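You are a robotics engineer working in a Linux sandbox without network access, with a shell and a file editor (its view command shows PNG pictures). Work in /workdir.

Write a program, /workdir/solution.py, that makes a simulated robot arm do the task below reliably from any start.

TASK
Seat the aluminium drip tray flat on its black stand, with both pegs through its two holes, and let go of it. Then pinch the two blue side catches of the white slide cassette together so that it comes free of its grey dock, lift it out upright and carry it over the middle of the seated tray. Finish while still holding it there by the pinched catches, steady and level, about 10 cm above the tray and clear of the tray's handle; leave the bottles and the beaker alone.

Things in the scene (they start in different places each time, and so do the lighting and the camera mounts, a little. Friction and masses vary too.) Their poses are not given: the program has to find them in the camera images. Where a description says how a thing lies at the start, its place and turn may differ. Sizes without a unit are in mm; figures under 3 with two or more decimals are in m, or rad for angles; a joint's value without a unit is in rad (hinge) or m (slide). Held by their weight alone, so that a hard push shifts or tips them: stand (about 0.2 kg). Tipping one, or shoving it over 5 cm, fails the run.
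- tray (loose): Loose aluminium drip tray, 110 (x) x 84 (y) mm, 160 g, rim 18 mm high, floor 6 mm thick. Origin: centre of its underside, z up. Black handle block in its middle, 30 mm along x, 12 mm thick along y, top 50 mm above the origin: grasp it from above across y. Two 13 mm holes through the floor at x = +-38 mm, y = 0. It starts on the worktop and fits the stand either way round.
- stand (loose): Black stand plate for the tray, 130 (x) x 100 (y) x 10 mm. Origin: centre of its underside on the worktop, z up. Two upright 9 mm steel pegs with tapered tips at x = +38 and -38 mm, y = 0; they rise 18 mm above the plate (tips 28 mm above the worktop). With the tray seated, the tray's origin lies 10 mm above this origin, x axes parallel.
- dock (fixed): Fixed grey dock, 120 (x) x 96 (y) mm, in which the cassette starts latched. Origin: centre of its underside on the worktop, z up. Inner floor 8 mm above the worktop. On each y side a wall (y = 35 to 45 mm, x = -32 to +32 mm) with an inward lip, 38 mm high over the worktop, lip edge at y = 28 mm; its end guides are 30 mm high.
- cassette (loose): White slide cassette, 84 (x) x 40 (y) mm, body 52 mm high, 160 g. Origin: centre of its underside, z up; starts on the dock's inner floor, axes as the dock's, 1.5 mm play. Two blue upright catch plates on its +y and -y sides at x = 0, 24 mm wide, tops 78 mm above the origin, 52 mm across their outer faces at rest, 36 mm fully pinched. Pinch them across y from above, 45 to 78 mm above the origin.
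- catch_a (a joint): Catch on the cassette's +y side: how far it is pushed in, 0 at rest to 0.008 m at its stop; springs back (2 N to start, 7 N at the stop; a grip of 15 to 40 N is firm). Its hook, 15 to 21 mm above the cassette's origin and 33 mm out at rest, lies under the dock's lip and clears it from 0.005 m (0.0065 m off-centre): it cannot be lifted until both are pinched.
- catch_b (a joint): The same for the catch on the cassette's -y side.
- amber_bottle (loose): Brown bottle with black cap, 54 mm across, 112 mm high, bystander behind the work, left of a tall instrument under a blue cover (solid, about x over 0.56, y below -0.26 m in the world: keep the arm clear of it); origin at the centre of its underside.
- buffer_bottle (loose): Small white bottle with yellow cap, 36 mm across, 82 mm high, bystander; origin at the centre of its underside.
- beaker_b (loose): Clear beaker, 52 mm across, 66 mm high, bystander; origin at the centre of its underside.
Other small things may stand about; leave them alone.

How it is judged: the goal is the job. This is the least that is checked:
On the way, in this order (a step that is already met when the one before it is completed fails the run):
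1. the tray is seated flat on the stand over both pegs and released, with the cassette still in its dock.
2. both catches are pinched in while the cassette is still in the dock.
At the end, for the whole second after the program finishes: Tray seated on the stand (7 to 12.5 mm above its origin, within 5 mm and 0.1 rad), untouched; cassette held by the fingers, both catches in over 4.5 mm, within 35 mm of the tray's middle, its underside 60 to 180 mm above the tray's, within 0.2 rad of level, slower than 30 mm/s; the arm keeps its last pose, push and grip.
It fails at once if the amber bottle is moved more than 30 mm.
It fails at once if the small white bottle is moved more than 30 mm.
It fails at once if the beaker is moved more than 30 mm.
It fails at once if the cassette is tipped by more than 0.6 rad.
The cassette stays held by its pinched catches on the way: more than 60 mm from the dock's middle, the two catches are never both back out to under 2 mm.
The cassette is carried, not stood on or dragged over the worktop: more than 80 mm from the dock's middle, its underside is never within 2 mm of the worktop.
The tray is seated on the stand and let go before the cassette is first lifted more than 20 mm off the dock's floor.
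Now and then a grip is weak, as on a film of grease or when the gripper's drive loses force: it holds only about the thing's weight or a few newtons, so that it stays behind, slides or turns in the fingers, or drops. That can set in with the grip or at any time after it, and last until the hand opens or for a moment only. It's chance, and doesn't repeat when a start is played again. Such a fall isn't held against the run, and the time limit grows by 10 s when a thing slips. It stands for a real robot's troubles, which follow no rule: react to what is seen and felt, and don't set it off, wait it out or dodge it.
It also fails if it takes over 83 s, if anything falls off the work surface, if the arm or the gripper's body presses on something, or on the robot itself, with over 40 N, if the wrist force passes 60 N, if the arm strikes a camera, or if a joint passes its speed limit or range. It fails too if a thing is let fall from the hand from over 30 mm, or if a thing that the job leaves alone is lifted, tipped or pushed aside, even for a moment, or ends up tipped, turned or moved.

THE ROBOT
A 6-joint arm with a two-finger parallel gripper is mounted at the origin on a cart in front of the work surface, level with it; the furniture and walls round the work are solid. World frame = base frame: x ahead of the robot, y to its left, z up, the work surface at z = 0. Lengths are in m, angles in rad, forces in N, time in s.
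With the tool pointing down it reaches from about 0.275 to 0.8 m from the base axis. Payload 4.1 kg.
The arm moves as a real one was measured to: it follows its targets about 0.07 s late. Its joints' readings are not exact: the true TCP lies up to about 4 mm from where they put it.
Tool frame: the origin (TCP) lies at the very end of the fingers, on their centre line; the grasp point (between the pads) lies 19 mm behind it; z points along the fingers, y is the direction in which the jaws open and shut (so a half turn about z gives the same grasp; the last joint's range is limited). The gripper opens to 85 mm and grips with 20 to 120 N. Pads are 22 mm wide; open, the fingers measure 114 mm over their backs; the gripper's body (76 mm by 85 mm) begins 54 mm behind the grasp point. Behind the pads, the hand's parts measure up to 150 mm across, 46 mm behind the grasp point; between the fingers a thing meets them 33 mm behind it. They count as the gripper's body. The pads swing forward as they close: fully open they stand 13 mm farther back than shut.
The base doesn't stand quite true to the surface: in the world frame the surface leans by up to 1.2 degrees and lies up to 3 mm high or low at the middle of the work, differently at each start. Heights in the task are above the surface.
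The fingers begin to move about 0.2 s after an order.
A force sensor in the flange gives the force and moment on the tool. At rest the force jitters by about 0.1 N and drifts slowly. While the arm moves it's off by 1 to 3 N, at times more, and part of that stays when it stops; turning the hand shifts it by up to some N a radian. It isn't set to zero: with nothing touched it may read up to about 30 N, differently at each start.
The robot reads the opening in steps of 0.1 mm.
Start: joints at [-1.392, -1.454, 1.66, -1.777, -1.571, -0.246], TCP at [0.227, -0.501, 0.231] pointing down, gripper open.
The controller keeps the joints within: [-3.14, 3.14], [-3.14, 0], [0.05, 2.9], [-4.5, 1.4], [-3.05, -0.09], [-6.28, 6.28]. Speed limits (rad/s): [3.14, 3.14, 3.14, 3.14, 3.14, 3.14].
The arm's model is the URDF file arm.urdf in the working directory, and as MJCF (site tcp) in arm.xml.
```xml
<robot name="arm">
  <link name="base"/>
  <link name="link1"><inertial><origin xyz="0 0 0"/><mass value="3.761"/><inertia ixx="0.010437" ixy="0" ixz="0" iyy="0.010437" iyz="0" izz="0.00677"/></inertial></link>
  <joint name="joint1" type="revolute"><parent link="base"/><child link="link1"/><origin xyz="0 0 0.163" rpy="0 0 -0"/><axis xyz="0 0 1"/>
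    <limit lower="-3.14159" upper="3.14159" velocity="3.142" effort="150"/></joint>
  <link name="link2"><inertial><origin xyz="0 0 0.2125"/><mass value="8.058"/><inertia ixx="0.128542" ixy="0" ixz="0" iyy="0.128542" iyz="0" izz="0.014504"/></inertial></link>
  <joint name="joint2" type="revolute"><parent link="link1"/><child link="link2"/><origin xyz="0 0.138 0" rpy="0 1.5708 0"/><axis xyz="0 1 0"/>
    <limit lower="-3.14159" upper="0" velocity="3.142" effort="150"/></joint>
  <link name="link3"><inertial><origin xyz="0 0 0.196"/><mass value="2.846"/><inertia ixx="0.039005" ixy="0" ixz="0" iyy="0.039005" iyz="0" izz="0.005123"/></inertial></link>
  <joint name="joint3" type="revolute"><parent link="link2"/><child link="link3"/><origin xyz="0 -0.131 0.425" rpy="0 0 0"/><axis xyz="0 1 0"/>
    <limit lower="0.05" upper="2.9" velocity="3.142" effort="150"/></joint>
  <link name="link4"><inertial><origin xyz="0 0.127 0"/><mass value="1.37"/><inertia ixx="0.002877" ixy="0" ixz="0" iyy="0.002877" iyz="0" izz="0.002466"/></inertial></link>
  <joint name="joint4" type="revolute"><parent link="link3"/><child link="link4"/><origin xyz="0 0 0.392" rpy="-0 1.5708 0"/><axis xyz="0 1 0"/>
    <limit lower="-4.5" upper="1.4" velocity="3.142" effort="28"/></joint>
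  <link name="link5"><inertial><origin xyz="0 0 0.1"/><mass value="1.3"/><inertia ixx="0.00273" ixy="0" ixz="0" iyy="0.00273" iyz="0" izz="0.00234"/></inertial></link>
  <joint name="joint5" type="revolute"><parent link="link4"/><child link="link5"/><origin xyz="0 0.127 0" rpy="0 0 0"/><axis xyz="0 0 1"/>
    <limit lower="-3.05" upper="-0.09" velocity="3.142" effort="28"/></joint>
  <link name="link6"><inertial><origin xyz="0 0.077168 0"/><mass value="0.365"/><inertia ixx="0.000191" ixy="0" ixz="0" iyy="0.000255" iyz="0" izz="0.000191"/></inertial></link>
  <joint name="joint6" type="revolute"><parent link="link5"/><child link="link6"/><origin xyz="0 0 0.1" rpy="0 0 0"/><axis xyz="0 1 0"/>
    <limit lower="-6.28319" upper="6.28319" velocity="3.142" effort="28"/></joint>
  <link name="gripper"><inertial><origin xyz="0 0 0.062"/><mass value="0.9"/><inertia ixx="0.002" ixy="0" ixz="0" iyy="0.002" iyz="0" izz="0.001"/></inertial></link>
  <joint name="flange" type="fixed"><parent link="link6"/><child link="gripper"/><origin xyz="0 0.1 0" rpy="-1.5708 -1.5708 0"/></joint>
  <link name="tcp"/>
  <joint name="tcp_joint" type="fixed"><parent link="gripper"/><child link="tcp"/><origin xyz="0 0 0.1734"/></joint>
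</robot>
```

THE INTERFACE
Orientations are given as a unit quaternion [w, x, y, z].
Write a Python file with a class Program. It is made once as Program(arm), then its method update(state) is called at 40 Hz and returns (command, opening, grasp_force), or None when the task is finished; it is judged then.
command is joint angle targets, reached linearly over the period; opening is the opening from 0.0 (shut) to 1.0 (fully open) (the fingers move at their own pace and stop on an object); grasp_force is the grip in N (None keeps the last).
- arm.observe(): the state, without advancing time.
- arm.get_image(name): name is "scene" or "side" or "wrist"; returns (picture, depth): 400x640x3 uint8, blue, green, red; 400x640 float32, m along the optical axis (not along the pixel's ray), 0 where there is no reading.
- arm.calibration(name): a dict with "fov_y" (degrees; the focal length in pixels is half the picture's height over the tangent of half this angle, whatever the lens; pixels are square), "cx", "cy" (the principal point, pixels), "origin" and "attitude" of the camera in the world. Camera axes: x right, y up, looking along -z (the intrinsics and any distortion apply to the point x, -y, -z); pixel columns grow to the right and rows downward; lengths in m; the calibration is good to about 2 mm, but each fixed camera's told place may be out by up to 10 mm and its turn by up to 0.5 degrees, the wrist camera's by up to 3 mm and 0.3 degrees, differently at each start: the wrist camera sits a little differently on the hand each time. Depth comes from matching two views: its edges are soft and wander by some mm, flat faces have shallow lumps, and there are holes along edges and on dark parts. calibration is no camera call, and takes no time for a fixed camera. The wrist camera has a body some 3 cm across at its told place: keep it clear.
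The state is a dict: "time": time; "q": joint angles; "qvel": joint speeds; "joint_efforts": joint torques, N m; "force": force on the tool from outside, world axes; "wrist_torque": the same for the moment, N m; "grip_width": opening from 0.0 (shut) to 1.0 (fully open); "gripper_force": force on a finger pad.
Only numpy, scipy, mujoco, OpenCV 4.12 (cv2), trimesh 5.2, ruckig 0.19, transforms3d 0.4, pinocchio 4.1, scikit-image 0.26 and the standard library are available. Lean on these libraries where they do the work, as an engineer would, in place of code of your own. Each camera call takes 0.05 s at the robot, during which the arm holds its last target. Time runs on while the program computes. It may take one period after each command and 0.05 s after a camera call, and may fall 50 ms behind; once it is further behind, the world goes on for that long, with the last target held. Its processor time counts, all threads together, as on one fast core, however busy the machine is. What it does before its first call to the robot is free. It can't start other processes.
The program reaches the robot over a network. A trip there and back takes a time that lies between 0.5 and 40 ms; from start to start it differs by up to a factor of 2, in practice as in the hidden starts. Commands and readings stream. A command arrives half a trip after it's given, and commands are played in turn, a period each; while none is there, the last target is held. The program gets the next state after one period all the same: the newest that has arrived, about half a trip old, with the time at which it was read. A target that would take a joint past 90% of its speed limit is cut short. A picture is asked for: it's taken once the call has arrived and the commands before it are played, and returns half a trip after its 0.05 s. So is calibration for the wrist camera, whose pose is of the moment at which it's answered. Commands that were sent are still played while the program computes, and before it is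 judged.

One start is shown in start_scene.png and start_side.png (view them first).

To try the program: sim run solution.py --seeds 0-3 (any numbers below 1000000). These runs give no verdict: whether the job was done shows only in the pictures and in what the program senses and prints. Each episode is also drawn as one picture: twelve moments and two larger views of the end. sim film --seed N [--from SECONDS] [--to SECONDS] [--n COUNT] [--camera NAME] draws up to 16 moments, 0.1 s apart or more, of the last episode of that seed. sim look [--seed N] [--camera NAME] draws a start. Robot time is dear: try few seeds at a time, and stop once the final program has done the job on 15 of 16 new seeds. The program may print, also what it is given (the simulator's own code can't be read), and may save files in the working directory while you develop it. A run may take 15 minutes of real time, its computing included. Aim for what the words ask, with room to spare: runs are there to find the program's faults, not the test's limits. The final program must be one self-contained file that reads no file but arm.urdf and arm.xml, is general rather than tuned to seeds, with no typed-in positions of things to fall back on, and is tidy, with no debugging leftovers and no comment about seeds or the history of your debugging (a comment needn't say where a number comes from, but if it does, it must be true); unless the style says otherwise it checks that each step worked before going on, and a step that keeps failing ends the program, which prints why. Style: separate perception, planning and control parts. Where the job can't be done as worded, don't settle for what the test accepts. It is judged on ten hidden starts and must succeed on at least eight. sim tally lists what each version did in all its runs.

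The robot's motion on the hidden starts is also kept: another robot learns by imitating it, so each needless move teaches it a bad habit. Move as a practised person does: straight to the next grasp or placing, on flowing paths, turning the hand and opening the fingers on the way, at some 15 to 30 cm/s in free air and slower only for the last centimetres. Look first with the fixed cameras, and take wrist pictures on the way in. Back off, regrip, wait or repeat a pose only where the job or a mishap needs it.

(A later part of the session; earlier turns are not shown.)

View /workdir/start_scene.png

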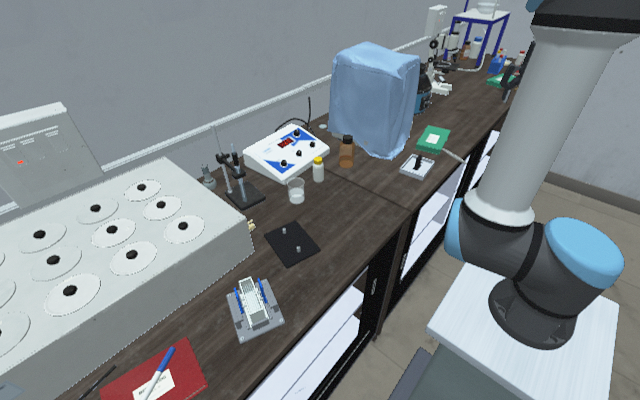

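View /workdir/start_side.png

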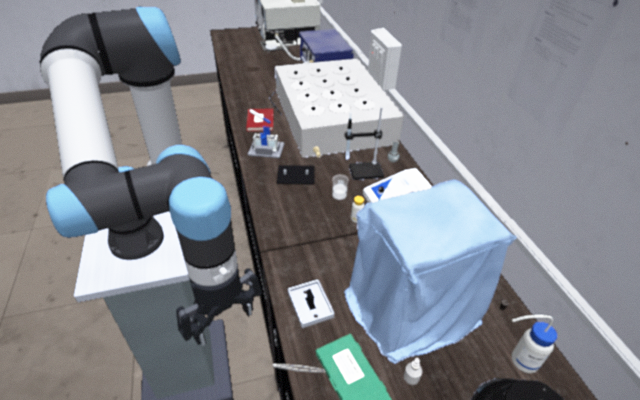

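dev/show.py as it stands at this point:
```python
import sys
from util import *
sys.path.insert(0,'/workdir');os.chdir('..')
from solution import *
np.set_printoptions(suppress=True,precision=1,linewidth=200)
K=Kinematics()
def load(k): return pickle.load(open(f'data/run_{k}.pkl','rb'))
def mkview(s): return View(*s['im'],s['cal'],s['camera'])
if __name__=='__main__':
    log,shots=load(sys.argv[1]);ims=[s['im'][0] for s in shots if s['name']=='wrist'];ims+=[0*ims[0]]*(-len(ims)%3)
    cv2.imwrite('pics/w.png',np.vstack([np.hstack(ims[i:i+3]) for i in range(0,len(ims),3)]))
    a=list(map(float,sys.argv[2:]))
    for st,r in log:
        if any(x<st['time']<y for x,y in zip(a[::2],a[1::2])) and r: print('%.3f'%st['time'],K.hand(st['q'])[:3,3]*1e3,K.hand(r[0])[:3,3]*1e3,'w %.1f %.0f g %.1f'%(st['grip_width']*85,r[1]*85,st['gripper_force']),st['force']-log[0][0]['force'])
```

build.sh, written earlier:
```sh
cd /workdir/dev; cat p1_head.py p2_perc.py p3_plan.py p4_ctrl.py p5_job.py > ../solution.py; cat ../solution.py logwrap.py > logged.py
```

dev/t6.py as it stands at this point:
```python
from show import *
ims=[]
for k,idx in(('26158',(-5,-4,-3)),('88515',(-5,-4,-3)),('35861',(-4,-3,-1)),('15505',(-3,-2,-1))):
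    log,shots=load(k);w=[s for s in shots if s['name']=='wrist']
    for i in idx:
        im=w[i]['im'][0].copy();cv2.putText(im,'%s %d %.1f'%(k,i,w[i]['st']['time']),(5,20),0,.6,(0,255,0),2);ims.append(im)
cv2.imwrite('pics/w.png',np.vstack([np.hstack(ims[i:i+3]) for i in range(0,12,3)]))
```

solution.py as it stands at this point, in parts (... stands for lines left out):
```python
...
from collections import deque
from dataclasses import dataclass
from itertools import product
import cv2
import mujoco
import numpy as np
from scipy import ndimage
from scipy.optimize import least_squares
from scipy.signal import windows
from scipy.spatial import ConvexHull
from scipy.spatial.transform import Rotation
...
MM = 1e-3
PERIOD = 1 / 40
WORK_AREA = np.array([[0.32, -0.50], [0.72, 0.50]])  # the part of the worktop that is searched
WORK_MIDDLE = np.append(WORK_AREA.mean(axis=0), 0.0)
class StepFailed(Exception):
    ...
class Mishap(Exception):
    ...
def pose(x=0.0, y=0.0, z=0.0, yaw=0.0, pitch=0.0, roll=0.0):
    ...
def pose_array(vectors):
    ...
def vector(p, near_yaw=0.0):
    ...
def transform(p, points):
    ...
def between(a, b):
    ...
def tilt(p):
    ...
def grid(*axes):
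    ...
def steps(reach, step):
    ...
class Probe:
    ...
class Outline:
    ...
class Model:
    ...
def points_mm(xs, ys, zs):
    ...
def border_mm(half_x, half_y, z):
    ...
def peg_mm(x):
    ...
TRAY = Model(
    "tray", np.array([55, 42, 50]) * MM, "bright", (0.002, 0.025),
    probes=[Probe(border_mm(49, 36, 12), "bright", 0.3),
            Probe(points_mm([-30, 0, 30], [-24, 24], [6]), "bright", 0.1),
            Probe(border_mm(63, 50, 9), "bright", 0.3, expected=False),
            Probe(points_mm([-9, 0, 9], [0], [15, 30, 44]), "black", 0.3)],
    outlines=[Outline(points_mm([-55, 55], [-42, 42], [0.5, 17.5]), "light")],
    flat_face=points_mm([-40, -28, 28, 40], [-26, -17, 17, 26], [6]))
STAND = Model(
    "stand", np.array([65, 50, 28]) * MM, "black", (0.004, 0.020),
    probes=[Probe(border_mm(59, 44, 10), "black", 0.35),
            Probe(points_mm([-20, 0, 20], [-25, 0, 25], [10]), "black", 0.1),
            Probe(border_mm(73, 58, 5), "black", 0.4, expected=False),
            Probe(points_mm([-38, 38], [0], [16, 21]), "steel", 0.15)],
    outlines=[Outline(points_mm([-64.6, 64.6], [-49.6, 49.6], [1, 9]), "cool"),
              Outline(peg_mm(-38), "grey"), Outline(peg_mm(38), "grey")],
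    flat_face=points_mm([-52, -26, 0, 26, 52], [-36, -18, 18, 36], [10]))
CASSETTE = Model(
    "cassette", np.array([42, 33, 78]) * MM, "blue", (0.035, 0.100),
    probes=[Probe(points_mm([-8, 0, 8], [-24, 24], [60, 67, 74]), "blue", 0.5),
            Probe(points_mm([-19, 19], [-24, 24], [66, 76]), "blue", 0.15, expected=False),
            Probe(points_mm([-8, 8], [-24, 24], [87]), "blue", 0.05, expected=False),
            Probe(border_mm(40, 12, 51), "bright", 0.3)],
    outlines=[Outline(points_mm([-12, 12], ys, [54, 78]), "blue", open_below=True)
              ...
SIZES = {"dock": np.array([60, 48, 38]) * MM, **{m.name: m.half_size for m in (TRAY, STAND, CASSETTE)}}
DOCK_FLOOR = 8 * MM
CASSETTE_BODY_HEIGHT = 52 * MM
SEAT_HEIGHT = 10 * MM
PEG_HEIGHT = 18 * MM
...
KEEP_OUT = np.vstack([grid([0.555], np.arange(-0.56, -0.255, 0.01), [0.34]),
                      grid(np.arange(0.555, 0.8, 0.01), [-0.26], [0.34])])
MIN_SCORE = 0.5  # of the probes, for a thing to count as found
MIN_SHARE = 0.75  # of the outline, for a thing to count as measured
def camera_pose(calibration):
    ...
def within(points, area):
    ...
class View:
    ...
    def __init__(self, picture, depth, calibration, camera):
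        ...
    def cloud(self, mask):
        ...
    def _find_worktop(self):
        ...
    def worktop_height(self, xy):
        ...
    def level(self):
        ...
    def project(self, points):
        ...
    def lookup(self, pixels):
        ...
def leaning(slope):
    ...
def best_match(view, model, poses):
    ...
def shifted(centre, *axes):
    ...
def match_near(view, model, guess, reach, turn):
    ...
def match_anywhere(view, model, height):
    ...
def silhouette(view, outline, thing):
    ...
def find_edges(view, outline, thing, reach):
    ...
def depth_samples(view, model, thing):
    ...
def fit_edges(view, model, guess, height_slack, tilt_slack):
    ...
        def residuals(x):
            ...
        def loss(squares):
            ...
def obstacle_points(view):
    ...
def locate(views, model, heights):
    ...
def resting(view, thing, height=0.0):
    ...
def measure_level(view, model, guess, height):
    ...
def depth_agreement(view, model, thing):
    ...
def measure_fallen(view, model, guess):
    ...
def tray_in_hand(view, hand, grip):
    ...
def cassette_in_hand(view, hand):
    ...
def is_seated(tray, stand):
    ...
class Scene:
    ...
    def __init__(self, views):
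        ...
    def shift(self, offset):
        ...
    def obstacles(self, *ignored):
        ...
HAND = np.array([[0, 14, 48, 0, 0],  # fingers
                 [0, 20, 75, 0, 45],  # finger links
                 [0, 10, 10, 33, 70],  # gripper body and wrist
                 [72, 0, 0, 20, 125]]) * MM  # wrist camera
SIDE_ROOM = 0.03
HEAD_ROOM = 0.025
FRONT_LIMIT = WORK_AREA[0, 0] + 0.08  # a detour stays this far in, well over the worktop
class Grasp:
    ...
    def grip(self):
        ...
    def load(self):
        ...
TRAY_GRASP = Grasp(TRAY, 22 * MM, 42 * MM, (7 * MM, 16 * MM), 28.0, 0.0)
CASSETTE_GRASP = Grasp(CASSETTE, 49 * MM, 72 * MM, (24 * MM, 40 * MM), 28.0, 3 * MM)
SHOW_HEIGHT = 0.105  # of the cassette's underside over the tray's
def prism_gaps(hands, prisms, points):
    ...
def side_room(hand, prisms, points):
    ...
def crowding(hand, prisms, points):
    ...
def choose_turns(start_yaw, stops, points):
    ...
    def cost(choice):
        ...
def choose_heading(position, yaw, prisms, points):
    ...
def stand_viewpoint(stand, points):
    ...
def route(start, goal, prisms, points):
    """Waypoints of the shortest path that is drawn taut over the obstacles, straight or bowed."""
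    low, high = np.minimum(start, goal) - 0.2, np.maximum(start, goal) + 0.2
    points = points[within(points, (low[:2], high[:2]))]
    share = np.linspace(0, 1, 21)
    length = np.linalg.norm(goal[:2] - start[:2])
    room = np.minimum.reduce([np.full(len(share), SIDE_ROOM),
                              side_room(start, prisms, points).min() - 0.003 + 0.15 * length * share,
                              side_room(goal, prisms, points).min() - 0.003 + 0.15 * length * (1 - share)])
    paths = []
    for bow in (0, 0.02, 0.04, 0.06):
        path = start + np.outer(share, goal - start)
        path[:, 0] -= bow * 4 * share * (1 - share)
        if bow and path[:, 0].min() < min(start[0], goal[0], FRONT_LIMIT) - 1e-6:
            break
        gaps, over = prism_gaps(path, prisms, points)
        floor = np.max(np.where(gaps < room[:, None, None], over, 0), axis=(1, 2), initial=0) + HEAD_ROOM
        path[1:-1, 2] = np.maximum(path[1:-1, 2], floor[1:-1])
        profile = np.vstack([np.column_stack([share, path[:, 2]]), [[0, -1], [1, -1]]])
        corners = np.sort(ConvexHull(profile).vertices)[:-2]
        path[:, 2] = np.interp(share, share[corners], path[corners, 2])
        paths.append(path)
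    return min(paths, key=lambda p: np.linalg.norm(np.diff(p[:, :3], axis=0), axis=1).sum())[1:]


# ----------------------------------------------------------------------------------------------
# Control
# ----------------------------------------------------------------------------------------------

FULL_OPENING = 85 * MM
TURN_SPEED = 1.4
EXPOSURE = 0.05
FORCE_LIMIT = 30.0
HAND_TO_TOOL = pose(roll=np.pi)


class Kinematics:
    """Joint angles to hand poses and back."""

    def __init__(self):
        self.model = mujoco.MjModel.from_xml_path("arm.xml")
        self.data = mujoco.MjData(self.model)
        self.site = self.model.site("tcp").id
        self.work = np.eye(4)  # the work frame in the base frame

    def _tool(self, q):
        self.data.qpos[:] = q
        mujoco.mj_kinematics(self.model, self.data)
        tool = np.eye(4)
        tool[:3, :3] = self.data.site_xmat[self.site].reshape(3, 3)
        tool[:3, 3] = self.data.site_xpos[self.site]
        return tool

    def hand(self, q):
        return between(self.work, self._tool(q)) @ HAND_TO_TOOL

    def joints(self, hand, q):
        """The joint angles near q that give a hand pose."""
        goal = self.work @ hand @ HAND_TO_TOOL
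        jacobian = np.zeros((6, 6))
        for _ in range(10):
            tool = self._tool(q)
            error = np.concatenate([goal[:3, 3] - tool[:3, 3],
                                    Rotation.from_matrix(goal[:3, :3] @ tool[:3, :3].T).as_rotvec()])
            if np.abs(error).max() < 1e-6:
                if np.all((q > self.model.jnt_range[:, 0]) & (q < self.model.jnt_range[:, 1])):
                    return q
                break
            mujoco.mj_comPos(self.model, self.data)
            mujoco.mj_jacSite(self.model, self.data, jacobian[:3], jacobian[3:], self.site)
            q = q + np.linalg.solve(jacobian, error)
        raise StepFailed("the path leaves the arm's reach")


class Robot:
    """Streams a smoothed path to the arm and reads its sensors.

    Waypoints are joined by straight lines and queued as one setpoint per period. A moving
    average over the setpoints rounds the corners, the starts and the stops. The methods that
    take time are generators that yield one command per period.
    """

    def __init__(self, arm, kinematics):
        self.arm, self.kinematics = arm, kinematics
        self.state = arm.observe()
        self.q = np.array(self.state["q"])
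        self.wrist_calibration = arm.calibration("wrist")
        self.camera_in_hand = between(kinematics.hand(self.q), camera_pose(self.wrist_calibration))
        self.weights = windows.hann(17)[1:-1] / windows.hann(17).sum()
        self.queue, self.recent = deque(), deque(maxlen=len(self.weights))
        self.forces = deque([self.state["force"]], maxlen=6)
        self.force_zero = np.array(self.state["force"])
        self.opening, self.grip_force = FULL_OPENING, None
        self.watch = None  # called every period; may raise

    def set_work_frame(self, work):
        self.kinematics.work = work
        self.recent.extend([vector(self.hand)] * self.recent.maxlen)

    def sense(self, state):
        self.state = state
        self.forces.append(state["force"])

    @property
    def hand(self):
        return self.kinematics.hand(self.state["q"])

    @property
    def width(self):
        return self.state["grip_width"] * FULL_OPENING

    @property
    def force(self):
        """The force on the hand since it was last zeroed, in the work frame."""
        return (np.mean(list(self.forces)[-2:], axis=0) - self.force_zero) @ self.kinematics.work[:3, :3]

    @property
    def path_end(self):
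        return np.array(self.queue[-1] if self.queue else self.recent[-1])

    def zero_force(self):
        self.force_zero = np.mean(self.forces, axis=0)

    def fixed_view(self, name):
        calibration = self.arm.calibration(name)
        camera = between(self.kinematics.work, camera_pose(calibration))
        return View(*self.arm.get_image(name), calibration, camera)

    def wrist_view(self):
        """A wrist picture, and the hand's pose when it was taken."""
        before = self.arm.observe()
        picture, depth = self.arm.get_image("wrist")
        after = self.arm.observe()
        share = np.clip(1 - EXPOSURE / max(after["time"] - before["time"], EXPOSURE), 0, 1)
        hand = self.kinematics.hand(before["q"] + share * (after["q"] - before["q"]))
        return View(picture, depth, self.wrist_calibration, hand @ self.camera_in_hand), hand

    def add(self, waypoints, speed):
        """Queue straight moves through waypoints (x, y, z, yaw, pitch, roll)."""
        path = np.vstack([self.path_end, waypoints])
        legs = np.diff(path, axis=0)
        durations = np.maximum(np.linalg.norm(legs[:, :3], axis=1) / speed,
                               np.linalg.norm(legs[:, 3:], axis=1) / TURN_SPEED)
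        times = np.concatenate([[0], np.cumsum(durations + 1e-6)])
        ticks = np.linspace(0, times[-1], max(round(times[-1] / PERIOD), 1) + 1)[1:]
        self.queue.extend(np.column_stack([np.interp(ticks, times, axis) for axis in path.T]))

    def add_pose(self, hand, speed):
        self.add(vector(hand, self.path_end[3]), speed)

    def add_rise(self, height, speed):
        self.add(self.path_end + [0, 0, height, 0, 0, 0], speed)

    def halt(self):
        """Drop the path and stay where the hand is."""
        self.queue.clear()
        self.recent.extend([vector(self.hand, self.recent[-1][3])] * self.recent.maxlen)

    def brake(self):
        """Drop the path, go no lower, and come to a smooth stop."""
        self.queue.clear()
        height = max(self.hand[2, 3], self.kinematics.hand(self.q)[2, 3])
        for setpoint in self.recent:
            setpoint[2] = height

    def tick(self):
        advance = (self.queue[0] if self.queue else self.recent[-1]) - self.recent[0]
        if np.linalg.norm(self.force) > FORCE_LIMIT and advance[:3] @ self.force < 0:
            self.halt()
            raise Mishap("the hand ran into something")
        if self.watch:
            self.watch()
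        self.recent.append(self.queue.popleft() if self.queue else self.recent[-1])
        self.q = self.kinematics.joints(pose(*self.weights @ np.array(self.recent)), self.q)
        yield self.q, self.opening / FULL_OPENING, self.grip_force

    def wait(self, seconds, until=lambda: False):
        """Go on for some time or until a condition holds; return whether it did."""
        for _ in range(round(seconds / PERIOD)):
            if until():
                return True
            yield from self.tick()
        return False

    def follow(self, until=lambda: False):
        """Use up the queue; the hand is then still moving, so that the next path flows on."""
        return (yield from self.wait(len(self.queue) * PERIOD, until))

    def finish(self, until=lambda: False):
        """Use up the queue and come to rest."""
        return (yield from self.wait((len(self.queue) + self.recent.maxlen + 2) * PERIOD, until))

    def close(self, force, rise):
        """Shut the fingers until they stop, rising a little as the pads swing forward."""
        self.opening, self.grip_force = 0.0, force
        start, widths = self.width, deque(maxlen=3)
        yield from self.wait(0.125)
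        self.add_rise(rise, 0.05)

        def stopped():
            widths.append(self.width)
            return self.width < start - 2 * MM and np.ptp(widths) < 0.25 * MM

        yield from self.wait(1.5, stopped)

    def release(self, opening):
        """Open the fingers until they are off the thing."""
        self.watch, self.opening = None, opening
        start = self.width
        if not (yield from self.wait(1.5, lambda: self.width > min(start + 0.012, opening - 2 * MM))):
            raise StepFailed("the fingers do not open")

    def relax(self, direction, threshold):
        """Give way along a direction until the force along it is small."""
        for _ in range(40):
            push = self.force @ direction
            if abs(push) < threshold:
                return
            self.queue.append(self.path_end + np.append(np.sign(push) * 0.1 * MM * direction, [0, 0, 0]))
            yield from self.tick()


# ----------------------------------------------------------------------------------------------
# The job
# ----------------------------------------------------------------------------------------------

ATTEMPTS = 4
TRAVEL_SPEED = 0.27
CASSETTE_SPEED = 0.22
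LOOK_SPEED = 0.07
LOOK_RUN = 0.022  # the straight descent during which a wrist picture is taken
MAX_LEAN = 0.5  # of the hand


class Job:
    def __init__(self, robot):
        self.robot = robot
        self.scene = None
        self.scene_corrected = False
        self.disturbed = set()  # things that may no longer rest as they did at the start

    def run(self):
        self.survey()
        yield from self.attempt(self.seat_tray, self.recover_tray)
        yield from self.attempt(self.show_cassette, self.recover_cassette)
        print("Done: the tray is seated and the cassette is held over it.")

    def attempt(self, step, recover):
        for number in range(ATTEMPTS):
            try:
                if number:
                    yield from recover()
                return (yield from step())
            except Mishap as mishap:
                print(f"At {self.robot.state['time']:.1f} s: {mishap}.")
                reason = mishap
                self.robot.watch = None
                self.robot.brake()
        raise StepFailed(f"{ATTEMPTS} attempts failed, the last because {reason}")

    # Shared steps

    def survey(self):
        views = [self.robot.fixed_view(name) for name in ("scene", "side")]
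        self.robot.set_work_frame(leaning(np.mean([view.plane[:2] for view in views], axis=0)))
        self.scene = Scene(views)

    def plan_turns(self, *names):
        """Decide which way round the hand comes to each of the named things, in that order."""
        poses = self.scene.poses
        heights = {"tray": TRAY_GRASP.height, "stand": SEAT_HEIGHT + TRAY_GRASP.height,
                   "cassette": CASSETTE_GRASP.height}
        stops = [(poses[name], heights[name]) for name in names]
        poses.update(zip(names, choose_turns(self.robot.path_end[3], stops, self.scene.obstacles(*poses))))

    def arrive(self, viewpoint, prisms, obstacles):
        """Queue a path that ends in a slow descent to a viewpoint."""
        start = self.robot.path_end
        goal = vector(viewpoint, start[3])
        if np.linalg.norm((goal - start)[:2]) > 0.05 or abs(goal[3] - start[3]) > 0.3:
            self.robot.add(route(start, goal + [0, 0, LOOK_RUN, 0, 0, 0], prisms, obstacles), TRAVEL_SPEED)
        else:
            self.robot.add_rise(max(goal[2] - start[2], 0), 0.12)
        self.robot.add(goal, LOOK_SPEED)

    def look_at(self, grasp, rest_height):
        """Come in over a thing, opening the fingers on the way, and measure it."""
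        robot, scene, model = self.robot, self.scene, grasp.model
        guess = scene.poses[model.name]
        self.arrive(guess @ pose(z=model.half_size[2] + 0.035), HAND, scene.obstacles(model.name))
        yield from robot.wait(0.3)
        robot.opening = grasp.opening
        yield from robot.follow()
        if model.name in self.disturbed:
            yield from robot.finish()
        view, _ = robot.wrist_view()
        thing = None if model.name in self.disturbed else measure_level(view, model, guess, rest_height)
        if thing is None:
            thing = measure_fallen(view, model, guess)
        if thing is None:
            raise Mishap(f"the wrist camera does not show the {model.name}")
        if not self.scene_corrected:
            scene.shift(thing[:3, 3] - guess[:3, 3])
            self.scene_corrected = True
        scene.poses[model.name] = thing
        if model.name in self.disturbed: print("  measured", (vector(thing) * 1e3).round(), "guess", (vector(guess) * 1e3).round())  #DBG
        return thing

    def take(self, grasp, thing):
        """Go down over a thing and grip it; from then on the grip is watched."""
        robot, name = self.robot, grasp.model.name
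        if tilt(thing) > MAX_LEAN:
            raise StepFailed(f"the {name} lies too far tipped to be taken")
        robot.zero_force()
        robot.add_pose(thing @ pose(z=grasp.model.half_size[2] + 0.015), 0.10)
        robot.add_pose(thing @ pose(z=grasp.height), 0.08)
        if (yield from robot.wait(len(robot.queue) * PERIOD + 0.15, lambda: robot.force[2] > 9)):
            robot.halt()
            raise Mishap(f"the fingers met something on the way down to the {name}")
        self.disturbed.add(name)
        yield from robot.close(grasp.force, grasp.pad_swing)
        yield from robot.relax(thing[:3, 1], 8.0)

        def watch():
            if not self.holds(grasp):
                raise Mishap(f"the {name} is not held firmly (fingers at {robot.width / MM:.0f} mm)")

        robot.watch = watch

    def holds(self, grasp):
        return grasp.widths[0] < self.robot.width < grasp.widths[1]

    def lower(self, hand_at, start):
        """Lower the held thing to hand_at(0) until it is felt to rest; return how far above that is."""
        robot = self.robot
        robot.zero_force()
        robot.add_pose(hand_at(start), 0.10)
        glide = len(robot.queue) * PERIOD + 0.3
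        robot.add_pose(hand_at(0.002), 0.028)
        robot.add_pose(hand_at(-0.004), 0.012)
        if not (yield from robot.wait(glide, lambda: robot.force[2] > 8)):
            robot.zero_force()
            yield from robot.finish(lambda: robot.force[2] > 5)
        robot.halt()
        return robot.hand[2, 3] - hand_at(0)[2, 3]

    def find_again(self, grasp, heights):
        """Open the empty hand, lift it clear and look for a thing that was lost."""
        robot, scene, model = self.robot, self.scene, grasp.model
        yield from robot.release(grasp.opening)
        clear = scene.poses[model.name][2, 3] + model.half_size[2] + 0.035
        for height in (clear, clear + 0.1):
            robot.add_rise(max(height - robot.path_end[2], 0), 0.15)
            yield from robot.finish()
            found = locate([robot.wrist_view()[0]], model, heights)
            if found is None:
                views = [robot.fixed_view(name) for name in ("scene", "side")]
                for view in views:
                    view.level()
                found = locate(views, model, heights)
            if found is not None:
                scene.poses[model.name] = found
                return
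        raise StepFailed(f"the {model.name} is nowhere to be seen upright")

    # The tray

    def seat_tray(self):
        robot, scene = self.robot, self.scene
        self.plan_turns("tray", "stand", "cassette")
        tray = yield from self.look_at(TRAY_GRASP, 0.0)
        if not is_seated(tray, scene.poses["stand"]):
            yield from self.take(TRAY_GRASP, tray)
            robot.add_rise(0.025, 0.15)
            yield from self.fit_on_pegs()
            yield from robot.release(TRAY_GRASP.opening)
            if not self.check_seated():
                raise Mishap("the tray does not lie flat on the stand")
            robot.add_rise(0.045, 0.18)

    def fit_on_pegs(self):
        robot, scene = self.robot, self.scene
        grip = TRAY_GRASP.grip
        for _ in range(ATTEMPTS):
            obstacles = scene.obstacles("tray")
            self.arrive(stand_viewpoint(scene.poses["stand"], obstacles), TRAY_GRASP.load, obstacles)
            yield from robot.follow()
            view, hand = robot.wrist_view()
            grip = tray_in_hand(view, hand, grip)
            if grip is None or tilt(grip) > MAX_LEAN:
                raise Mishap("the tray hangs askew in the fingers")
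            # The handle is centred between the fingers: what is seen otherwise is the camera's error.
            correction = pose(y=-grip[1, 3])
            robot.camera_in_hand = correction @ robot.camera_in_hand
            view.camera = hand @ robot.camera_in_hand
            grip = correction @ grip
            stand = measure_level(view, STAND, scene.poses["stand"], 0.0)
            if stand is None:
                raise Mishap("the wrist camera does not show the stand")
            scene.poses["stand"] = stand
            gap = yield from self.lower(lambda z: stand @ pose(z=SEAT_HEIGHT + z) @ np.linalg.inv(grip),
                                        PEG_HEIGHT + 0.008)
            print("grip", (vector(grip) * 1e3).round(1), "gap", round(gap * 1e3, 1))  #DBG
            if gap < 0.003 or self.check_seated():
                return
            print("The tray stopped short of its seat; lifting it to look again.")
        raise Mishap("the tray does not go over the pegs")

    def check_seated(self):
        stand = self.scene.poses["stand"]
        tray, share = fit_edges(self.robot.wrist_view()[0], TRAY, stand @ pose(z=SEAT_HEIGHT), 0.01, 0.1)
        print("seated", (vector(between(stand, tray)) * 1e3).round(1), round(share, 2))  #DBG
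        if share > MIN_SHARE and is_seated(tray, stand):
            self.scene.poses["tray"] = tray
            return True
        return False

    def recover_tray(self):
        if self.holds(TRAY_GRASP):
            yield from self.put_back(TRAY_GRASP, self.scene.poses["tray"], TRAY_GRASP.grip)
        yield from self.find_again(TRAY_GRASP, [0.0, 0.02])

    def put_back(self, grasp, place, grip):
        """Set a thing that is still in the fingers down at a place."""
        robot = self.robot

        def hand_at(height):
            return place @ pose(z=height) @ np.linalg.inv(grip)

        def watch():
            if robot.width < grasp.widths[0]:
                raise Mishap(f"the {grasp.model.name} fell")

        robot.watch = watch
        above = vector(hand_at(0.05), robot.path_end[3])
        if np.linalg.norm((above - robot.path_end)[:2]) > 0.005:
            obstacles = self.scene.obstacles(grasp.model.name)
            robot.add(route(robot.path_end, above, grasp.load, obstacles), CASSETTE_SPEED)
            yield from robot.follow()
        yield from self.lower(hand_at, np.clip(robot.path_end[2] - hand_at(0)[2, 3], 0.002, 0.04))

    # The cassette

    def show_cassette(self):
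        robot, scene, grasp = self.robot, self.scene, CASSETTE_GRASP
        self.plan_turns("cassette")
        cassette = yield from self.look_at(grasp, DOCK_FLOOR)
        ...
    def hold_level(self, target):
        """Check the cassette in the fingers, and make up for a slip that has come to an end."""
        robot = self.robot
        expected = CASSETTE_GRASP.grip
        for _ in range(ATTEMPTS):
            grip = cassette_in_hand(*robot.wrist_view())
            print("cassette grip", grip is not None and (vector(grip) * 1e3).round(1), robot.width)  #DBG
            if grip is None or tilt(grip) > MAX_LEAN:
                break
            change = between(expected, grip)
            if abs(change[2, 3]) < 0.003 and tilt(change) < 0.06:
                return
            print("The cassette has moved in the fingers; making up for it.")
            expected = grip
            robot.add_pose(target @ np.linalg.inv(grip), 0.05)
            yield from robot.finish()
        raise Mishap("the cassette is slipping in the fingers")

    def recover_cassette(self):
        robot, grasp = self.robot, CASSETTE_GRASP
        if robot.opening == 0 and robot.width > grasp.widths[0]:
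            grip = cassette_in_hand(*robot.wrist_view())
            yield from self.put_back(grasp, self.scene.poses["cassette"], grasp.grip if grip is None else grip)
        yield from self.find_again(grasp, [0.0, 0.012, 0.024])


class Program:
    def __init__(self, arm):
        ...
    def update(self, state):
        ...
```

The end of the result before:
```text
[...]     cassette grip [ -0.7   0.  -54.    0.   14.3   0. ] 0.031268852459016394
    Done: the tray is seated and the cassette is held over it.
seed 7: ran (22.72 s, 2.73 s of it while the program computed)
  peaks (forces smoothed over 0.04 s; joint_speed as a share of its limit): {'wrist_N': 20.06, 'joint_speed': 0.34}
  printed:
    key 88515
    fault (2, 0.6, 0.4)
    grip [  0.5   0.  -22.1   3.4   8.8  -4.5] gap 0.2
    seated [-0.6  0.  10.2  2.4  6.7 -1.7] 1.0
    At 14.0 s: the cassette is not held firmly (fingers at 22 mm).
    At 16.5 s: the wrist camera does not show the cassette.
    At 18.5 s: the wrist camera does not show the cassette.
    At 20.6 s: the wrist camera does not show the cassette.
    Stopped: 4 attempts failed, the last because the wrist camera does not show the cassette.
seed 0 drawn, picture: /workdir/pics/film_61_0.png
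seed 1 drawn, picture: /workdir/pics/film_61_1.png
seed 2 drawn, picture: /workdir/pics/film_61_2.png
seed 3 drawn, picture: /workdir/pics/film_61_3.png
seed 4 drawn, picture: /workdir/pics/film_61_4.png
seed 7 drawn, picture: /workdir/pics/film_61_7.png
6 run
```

```bash
cd /workdir/dev; mkdir -p ../data/f2; cp ../data/run_{08574,36184,00291,01327,26158,88515}.pkl ../data/f2/; cat > t6.py <<'E'
from show import *
ims=[]
for k,idx in(('01327',(-6,-5,-3)),('88515',(-6,-5,-1)),('36184',(3,4,5)),('00291',(4,5,6))):
    log,w=load(k)
    for i in idx:
        im=w[i]['im'][0].copy();cv2.putText(im,'%s %d %.1f'%(k,i,w[i]['st']['time']),(5,20),0,.6,(0,255,0),2);ims.append(im)
cv2.imwrite('pics/w.png',np.vstack([np.hstack(ims[i:i+3]) for i in range(0,12,3)]))
E
python t6.py
```

View /workdir/pics/w.png

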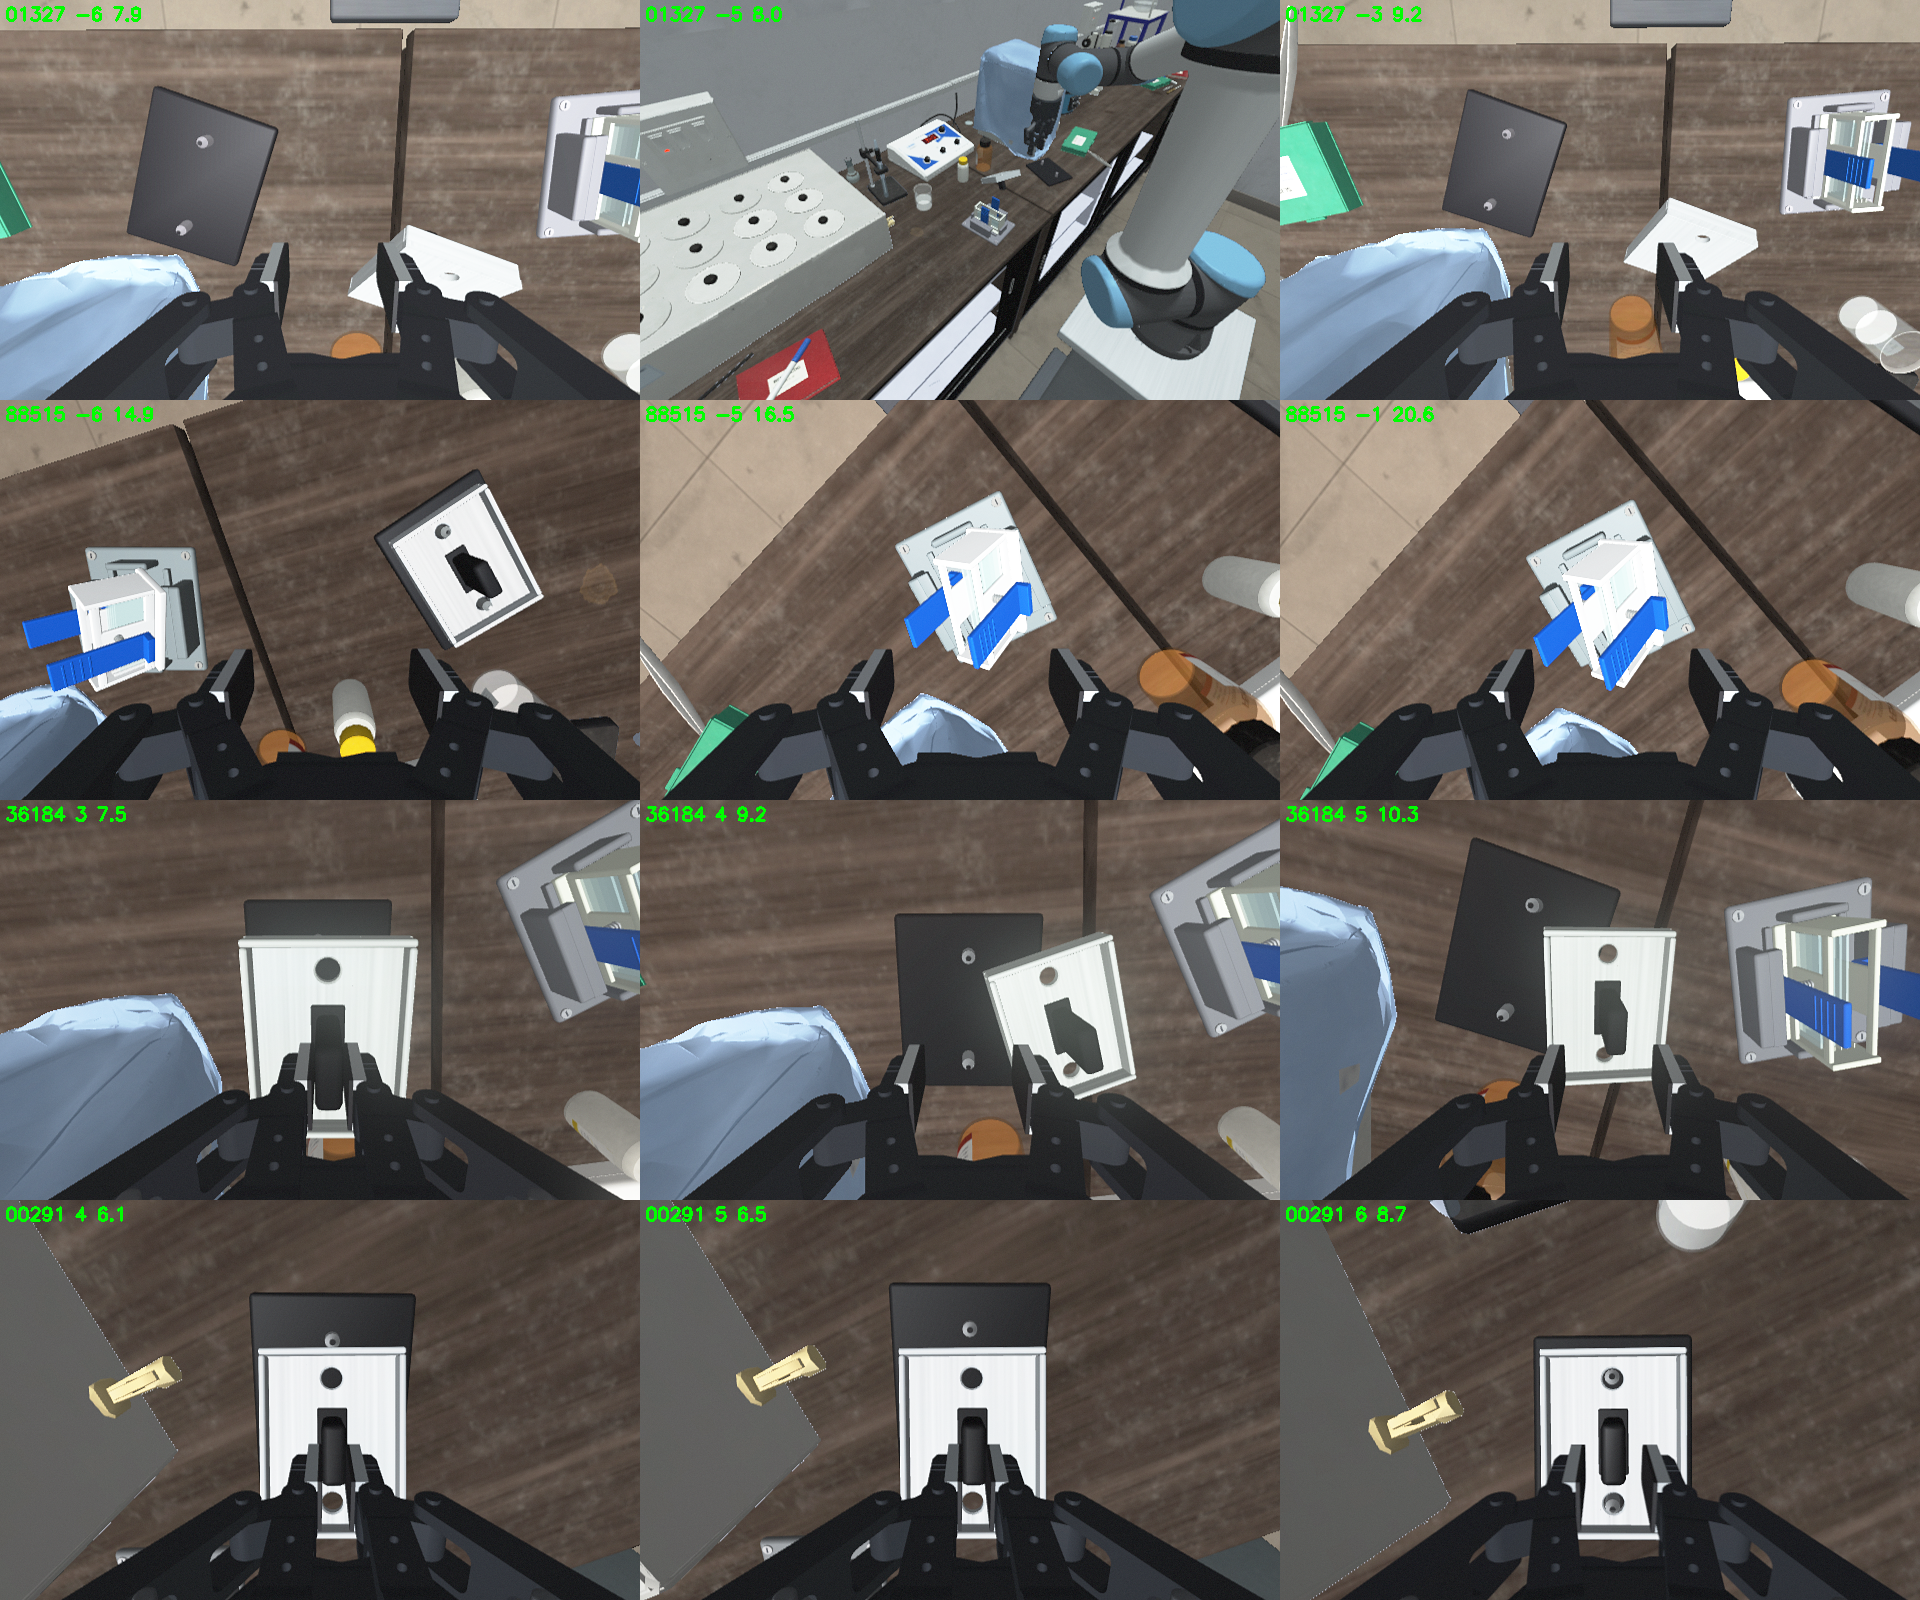

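```bash
cd /workdir/dev; python - <<'E'
s=open('p4_ctrl.py').read()
s=s.replace('''    @property
    def force(self):''','''    @property
    def loaded(self):
        """Whether the fingers are shut on something."""
        return self.opening == 0 and self.width > 4 * MM

    @property
    def force(self):''')
open('p4_ctrl.py','w').write(s)
s=open('p5_job.py').read()
s=s.replace('ATTEMPTS = 4','ATTEMPTS = 5')
s=s.replace('''            if not self.holds(grasp):
''','''            if not grasp.widths[0] < robot.width < grasp.widths[1]:
''').replace('''    def holds(self, grasp):
        return grasp.widths[0] < self.robot.width < grasp.widths[1]

''','')
s=s.replace('''                if number:
                    yield from recover()
''','''                if number:
                    yield from self.robot.wait(0.4, lambda: not self.robot.loaded)
                    yield from recover()
''')
s=s.replace("if self.holds(TRAY_GRASP):","if self.robot.loaded:").replace("if robot.width < grasp.widths[0]:","if not robot.loaded:").replace("if robot.opening == 0 and robot.width > grasp.widths[0]:","if robot.loaded:")
s=s.replace('''            grip = cassette_in_hand(*robot.wrist_view())
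            yield from self.put_back(grasp, self.scene.poses["cassette"], grasp.grip if grip is None else grip)
''','''            grip = cassette_in_hand(*robot.wrist_view())
            yield from self.put_back(grasp, grasp.grip if grip is None else grip)
''').replace('self.put_back(TRAY_GRASP, self.scene.poses["tray"], TRAY_GRASP.grip)','self.put_back(TRAY_GRASP, TRAY_GRASP.grip)')
a=s.index('    def put_back');b=s.index('    # The cassette')
pb=s[a:b];s=s[:a]+s[b:]
pb=pb.replace('grasp, place, grip','grasp, grip').replace('"""Set a thing that is still in the fingers down at a place."""\n        robot = self.robot','"""Set a thing that is still in the fingers down where it was taken."""\n        robot, place = self.robot, self.scene.poses[grasp.model.name]').replace('CASSETTE_SPEED','GENTLE_SPEED')
s=s.replace('    def find_again',pb+'    def find_again').replace('CASSETTE_SPEED','GENTLE_SPEED')
s=s.replace('f"the wrist camera does not show the {model.name}"','f"the wrist camera does not show the {model.name} upright"')
s=s.replace('''        scene.poses[model.name] = thing
''','''        scene.poses[model.name] = thing
''')
s=s.replace('''        if not is_seated(tray, scene.poses["stand"]):
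            yield from self.take(TRAY_GRASP, tray)
            robot.add_rise(0.025, 0.15)
            yield from self.fit_on_pegs()
            yield from robot.release(TRAY_GRASP.opening)
            if not self.check_seated():
                raise Mishap("the tray does not lie flat on the stand")
            robot.add_rise(0.045, 0.18)
''','''        if is_seated(tray, scene.poses["stand"]):
            return
        yield from self.take(TRAY_GRASP, tray)
        robot.add_rise(0.025, 0.15)
        yield from self.fit_on_pegs()
        yield from robot.release(TRAY_GRASP.opening)
        if not self.check_seated():
            raise Mishap("the tray does not lie flat on the stand")
        robot.add_rise(0.045, 0.18)
''')
open('p5_job.py','w').write(s)
open('build.sh','w').write('''cd /workdir/dev; cat p1_head.py p2_perc.py p3_plan.py p4_ctrl.py p5_job.py > full.py; grep -v '#DBG' full.py > ../solution.py; cat full.py logwrap.py > logged.py\n''')
E
sh build.sh; awk 'length>110{print FILENAME": "FNR": "length}' ../solution.py; sed -n '/^# The job/,$p' ../solution.py
cat > clear.py <<'E'
from show import *
for f in sorted(glob.glob('data/run_*.pkl')):
    log,shots=pickle.load(open(f,'rb'));K.work=shots[2]['work']
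    sc=Scene([View(*s['im'],s['cal'],between(K.work,camera_pose(s['cal']))) for s in shots[:2]]);P=sc.obstacles(*sc.poses)
    H=np.array([vector(K.hand(s['q'])) for s,_ in log[::2]]);W=np.array([s['grip_width']*85 if r and r[1]==0 else 99 for s,r in log[::2]]);out=[]
    for m,pr in((W>0,HAND),((W>7)&(W<14),TRAY_GRASP.load[-1:]),((W>26)&(W<33),CASSETTE_GRASP.load[-1:])):
        if not m.any(): continue
        g,o=prism_gaps(H[m],pr,P);d=np.hypot(np.maximum(g,0),np.maximum(H[m][:,2,None,None]-o,0));out+=list((d.min(axis=(0,2))*1e3).round())
    q=np.array([s['q'] for s,_ in log]);print(f[9:14],np.array(out),'q6',q[:,5].min().round(1),q[:,5].max().round(1))
E
python clear.py
```

```text
../solution.py: 436: 116
../solution.py: 449: 114
# The job
# ----------------------------------------------------------------------------------------------

ATTEMPTS = 5
TRAVEL_SPEED = 0.27
GENTLE_SPEED = 0.22
LOOK_SPEED = 0.07
LOOK_RUN = 0.022  # the straight descent during which a wrist picture is taken
MAX_LEAN = 0.5  # of the hand


class Job:
    def __init__(self, robot):
        self.robot = robot
        self.scene = None
        self.scene_corrected = False
        self.disturbed = set()  # things that may no longer rest as they did at the start

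    def run(self):
        self.survey()
        yield from self.attempt(self.seat_tray, self.recover_tray)
        yield from self.attempt(self.show_cassette, self.recover_cassette)
        print("Done: the tray is seated and the cassette is held over it.")

    def attempt(self, step, recover):
        for number in range(ATTEMPTS):
            try:
                if number:
                    yield from self.robot.wait(0.4, lambda: not self.robot.loaded)
                    yield from recover()
                return (yield from step())
            except Mishap as mishap:
                print(f"At {self.robot.state['time']:.1f} s: {mishap}.")
                reason = mishap
                self.robot.watch = None
                self.robot.brake()
        raise StepFailed(f"{ATTEMPTS} attempts failed, the last because {reason}")

    # Shared steps

    def survey(self):
        views = [self.robot.fixed_view(name) for name in ("scene", "side")]
        self.robot.set_work_frame(leaning(np.mean([view.plane[:2] for view in views], axis=0)))
        self.scene = Scene(views)

    def plan_turns(self, *names):
        """Decide which way round the hand comes to each of the named things, in that order."""
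        poses = self.scene.poses
        heights = {"tray": TRAY_GRASP.height, "stand": SEAT_HEIGHT + TRAY_GRASP.height,
                   "cassette": CASSETTE_GRASP.height}
        stops = [(poses[name], heights[name]) for name in names]
        poses.update(zip(names, choose_turns(self.robot.path_end[3], stops, self.scene.obstacles(*poses))))

    def arrive(self, viewpoint, prisms, obstacles):
        """Queue a path that ends in a slow descent to a viewpoint."""
        start = self.robot.path_end
        goal = vector(viewpoint, start[3])
        if np.linalg.norm((goal - start)[:2]) > 0.05 or abs(goal[3] - start[3]) > 0.3:
            self.robot.add(route(start, goal + [0, 0, LOOK_RUN, 0, 0, 0], prisms, obstacles), TRAVEL_SPEED)
        else:
            self.robot.add_rise(max(goal[2] - start[2], 0), 0.12)
        self.robot.add(goal, LOOK_SPEED)

    def look_at(self, grasp, rest_height):
        """Come in over a thing, opening the fingers on the way, and measure it."""
        robot, scene, model = self.robot, self.scene, grasp.model
        guess = scene.poses[model.name]
        self.arrive(guess @ pose(z=model.half_size[2] + 0.035), HAND, scene.obstacles(model.name))
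        yield from robot.wait(0.3)
        robot.opening = grasp.opening
        yield from robot.follow()
        if model.name in self.disturbed:
            yield from robot.finish()
        view, _ = robot.wrist_view()
        thing = None if model.name in self.disturbed else measure_level(view, model, guess, rest_height)
        if thing is None:
            thing = measure_fallen(view, model, guess)
        if thing is None:
            raise Mishap(f"the wrist camera does not show the {model.name} upright")
        if not self.scene_corrected:
            scene.shift(thing[:3, 3] - guess[:3, 3])
            self.scene_corrected = True
        scene.poses[model.name] = thing
        return thing

    def take(self, grasp, thing):
        """Go down over a thing and grip it; from then on the grip is watched."""
        robot, name = self.robot, grasp.model.name
        if tilt(thing) > MAX_LEAN:
            raise StepFailed(f"the {name} lies too far tipped to be taken")
        robot.zero_force()
        robot.add_pose(thing @ pose(z=grasp.model.half_size[2] + 0.015), 0.10)
        robot.add_pose(thing @ pose(z=grasp.height), 0.08)
        if (yield from robot.wait(len(robot.queue) * PERIOD + 0.15, lambda: robot.force[2] > 9)):
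            robot.halt()
            raise Mishap(f"the fingers met something on the way down to the {name}")
        self.disturbed.add(name)
        yield from robot.close(grasp.force, grasp.pad_swing)
        yield from robot.relax(thing[:3, 1], 8.0)

        def watch():
            if not grasp.widths[0] < robot.width < grasp.widths[1]:
                raise Mishap(f"the {name} is not held firmly (fingers at {robot.width / MM:.0f} mm)")

        robot.watch = watch

    def lower(self, hand_at, start):
        """Lower the held thing to hand_at(0) until it is felt to rest; return how far above that is."""
        robot = self.robot
        robot.zero_force()
        robot.add_pose(hand_at(start), 0.10)
        glide = len(robot.queue) * PERIOD + 0.3
        robot.add_pose(hand_at(0.002), 0.028)
        robot.add_pose(hand_at(-0.004), 0.012)
        if not (yield from robot.wait(glide, lambda: robot.force[2] > 8)):
            robot.zero_force()
            yield from robot.finish(lambda: robot.force[2] > 5)
        robot.halt()
        return robot.hand[2, 3] - hand_at(0)[2, 3]

    def put_back(self, grasp, grip):
        """Set a thing that is still in the fingers down where it was taken."""
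        robot, place = self.robot, self.scene.poses[grasp.model.name]

        def hand_at(height):
            return place @ pose(z=height) @ np.linalg.inv(grip)

        def watch():
            if not robot.loaded:
                raise Mishap(f"the {grasp.model.name} fell")

        robot.watch = watch
        above = vector(hand_at(0.05), robot.path_end[3])
        if np.linalg.norm((above - robot.path_end)[:2]) > 0.005:
            obstacles = self.scene.obstacles(grasp.model.name)
            robot.add(route(robot.path_end, above, grasp.load, obstacles), GENTLE_SPEED)
            yield from robot.follow()
        yield from self.lower(hand_at, np.clip(robot.path_end[2] - hand_at(0)[2, 3], 0.002, 0.04))

    def find_again(self, grasp, heights):
        """Open the empty hand, lift it clear and look for a thing that was lost."""
        robot, scene, model = self.robot, self.scene, grasp.model
        yield from robot.release(grasp.opening)
        clear = scene.poses[model.name][2, 3] + model.half_size[2] + 0.035
        for height in (clear, clear + 0.1):
            robot.add_rise(max(height - robot.path_end[2], 0), 0.15)
            yield from robot.finish()
            found = locate([robot.wrist_view()[0]], model, heights)
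            if found is None:
                views = [robot.fixed_view(name) for name in ("scene", "side")]
                for view in views:
                    view.level()
                found = locate(views, model, heights)
            if found is not None:
                scene.poses[model.name] = found
                return
        raise StepFailed(f"the {model.name} is nowhere to be seen upright")

    # The tray

    def seat_tray(self):
        robot, scene = self.robot, self.scene
        self.plan_turns("tray", "stand", "cassette")
        tray = yield from self.look_at(TRAY_GRASP, 0.0)
        if is_seated(tray, scene.poses["stand"]):
            return
        yield from self.take(TRAY_GRASP, tray)
        robot.add_rise(0.025, 0.15)
        yield from self.fit_on_pegs()
        yield from robot.release(TRAY_GRASP.opening)
        if not self.check_seated():
            raise Mishap("the tray does not lie flat on the stand")
        robot.add_rise(0.045, 0.18)

    def fit_on_pegs(self):
        robot, scene = self.robot, self.scene
        grip = TRAY_GRASP.grip
        for _ in range(ATTEMPTS):
            obstacles = scene.obstacles("tray")
            self.arrive(stand_viewpoint(scene.poses["stand"], obstacles), TRAY_GRASP.load, obstacles)
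            yield from robot.follow()
            view, hand = robot.wrist_view()
            grip = tray_in_hand(view, hand, grip)
            if grip is None or tilt(grip) > MAX_LEAN:
                raise Mishap("the tray hangs askew in the fingers")
            # The handle is centred between the fingers: what is seen otherwise is the camera's error.
            correction = pose(y=-grip[1, 3])
            robot.camera_in_hand = correction @ robot.camera_in_hand
            view.camera = hand @ robot.camera_in_hand
            grip = correction @ grip
            stand = measure_level(view, STAND, scene.poses["stand"], 0.0)
            if stand is None:
                raise Mishap("the wrist camera does not show the stand")
            scene.poses["stand"] = stand
            gap = yield from self.lower(lambda z: stand @ pose(z=SEAT_HEIGHT + z) @ np.linalg.inv(grip),
                                        PEG_HEIGHT + 0.008)
            if gap < 0.003 or self.check_seated():
                return
            print("The tray stopped short of its seat; lifting it to look again.")
        raise Mishap("the tray does not go over the pegs")

    def check_seated(self):
        stand = self.scene.poses["stand"]
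        tray, share = fit_edges(self.robot.wrist_view()[0], TRAY, stand @ pose(z=SEAT_HEIGHT), 0.01, 0.1)
        if share > MIN_SHARE and is_seated(tray, stand):
            self.scene.poses["tray"] = tray
            return True
        return False

    def recover_tray(self):
        if self.robot.loaded:
            yield from self.put_back(TRAY_GRASP, TRAY_GRASP.grip)
        yield from self.find_again(TRAY_GRASP, [0.0, 0.02])

    # The cassette

    def show_cassette(self):
        robot, scene, grasp = self.robot, self.scene, CASSETTE_GRASP
        self.plan_turns("cassette")
        cassette = yield from self.look_at(grasp, DOCK_FLOOR)
        yield from self.take(grasp, cassette)
        robot.add_rise(0.010, 0.04)
        robot.add_rise(0.055, 0.12)
        start, obstacles = robot.path_end, scene.obstacles("cassette")
        target = scene.poses["tray"][:3, 3] + [0, 0, SHOW_HEIGHT]
        goal = choose_heading(target - grasp.grip[:3, 3], start[3], grasp.load, obstacles)
        robot.add(route(start, goal, grasp.load, obstacles), GENTLE_SPEED)
        if (yield from robot.wait(0.9, lambda: robot.force[2] < -14)):
            robot.halt()
            raise Mishap("the cassette is still caught in its dock")
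        yield from robot.finish()
        yield from self.hold_level(pose(*target, goal[3]))

    def hold_level(self, target):
        """Check the cassette in the fingers, and make up for a slip that has come to an end."""
        robot = self.robot
        expected = CASSETTE_GRASP.grip
        for _ in range(ATTEMPTS):
            grip = cassette_in_hand(*robot.wrist_view())
            if grip is None or tilt(grip) > MAX_LEAN:
                break
            change = between(expected, grip)
            if abs(change[2, 3]) < 0.003 and tilt(change) < 0.06:
                return
            print("The cassette has moved in the fingers; making up for it.")
            expected = grip
            robot.add_pose(target @ np.linalg.inv(grip), 0.05)
            yield from robot.finish()
        raise Mishap("the cassette is slipping in the fingers")

    def recover_cassette(self):
        robot, grasp = self.robot, CASSETTE_GRASP
        if robot.loaded:
            grip = cassette_in_hand(*robot.wrist_view())
            yield from self.put_back(grasp, grasp.grip if grip is None else grip)
        yield from self.find_again(grasp, [0.0, 0.012, 0.024])


class Program:
    def __init__(self, arm):
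        self.robot = Robot(arm, Kinematics())
        self.commands = Job(self.robot).run()

    def update(self, state):
        self.robot.sense(state)
        try:
            return next(self.commands, None)
        except StepFailed as reason:
            print(f"Stopped: {reason}.")
            return None
00291 [ 4. 34. 60. 62. 48. 19.] q6 -0.2 1.0
01327 [ 60.  35.  64. 113.  49.  66.] q6 -0.2 2.5
03312 [49. 62. 52. 32. 27. 40.] q6 -0.5 0.2
05061 [75. 79. 71. 50. 47. 38.] q6 -0.7 0.4
05236 [  0.  39.  38. 131.  24.   9.] q6 -0.2 4.1
07367 [  3.  27.  61. 123.  26.  18.] q6 -0.2 2.9
07403 [ 60.  62.  43. 138.  66.  43.] q6 -0.2 3.1
08574 [22. 33. 50. 58. 31. 30.] q6 -0.3 0.9
11081 [ 51.  69.  69. 138.  14.  41.] q6 -0.2 2.6
15314 [ 16.  42.  59. 151.  19.  20.] q6 -0.2 3.5
15505 [ 9. 39. 62. 34. 42. 20.] q6 -0.5 1.2
15797 [  9.  26.  27. 113.  13.  22.] q6 -0.2 3.7
18924 [ 1. 26. 52. 21. 20. 15.] q6 -0.6 0.6
26158 [42. 16. 46. 91. 35. 52.] q6 -0.2 3.8
35861 [31. 27. 58. 37. 25. 34.] q6 -0.7 0.6
36184 [ 0.  0.  0. 73.  0.  1.] q6 -0.2 3.6
86073 [  0.  33.  40. 125.  24.   5.] q6 -0.2 4.0
88515 [38. 16. 33. 34. 20. 35.] q6 -0.2 3.2
89710 [ 29.  11.  19. 107.   4.  24.] q6 -0.2 3.4
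90201 [36. 52. 58. 28. 58. 36.] q6 -0.5 1.8
99765 [26. 67. 91. 63. 79. 28.] q6 -1.0 0.9
```

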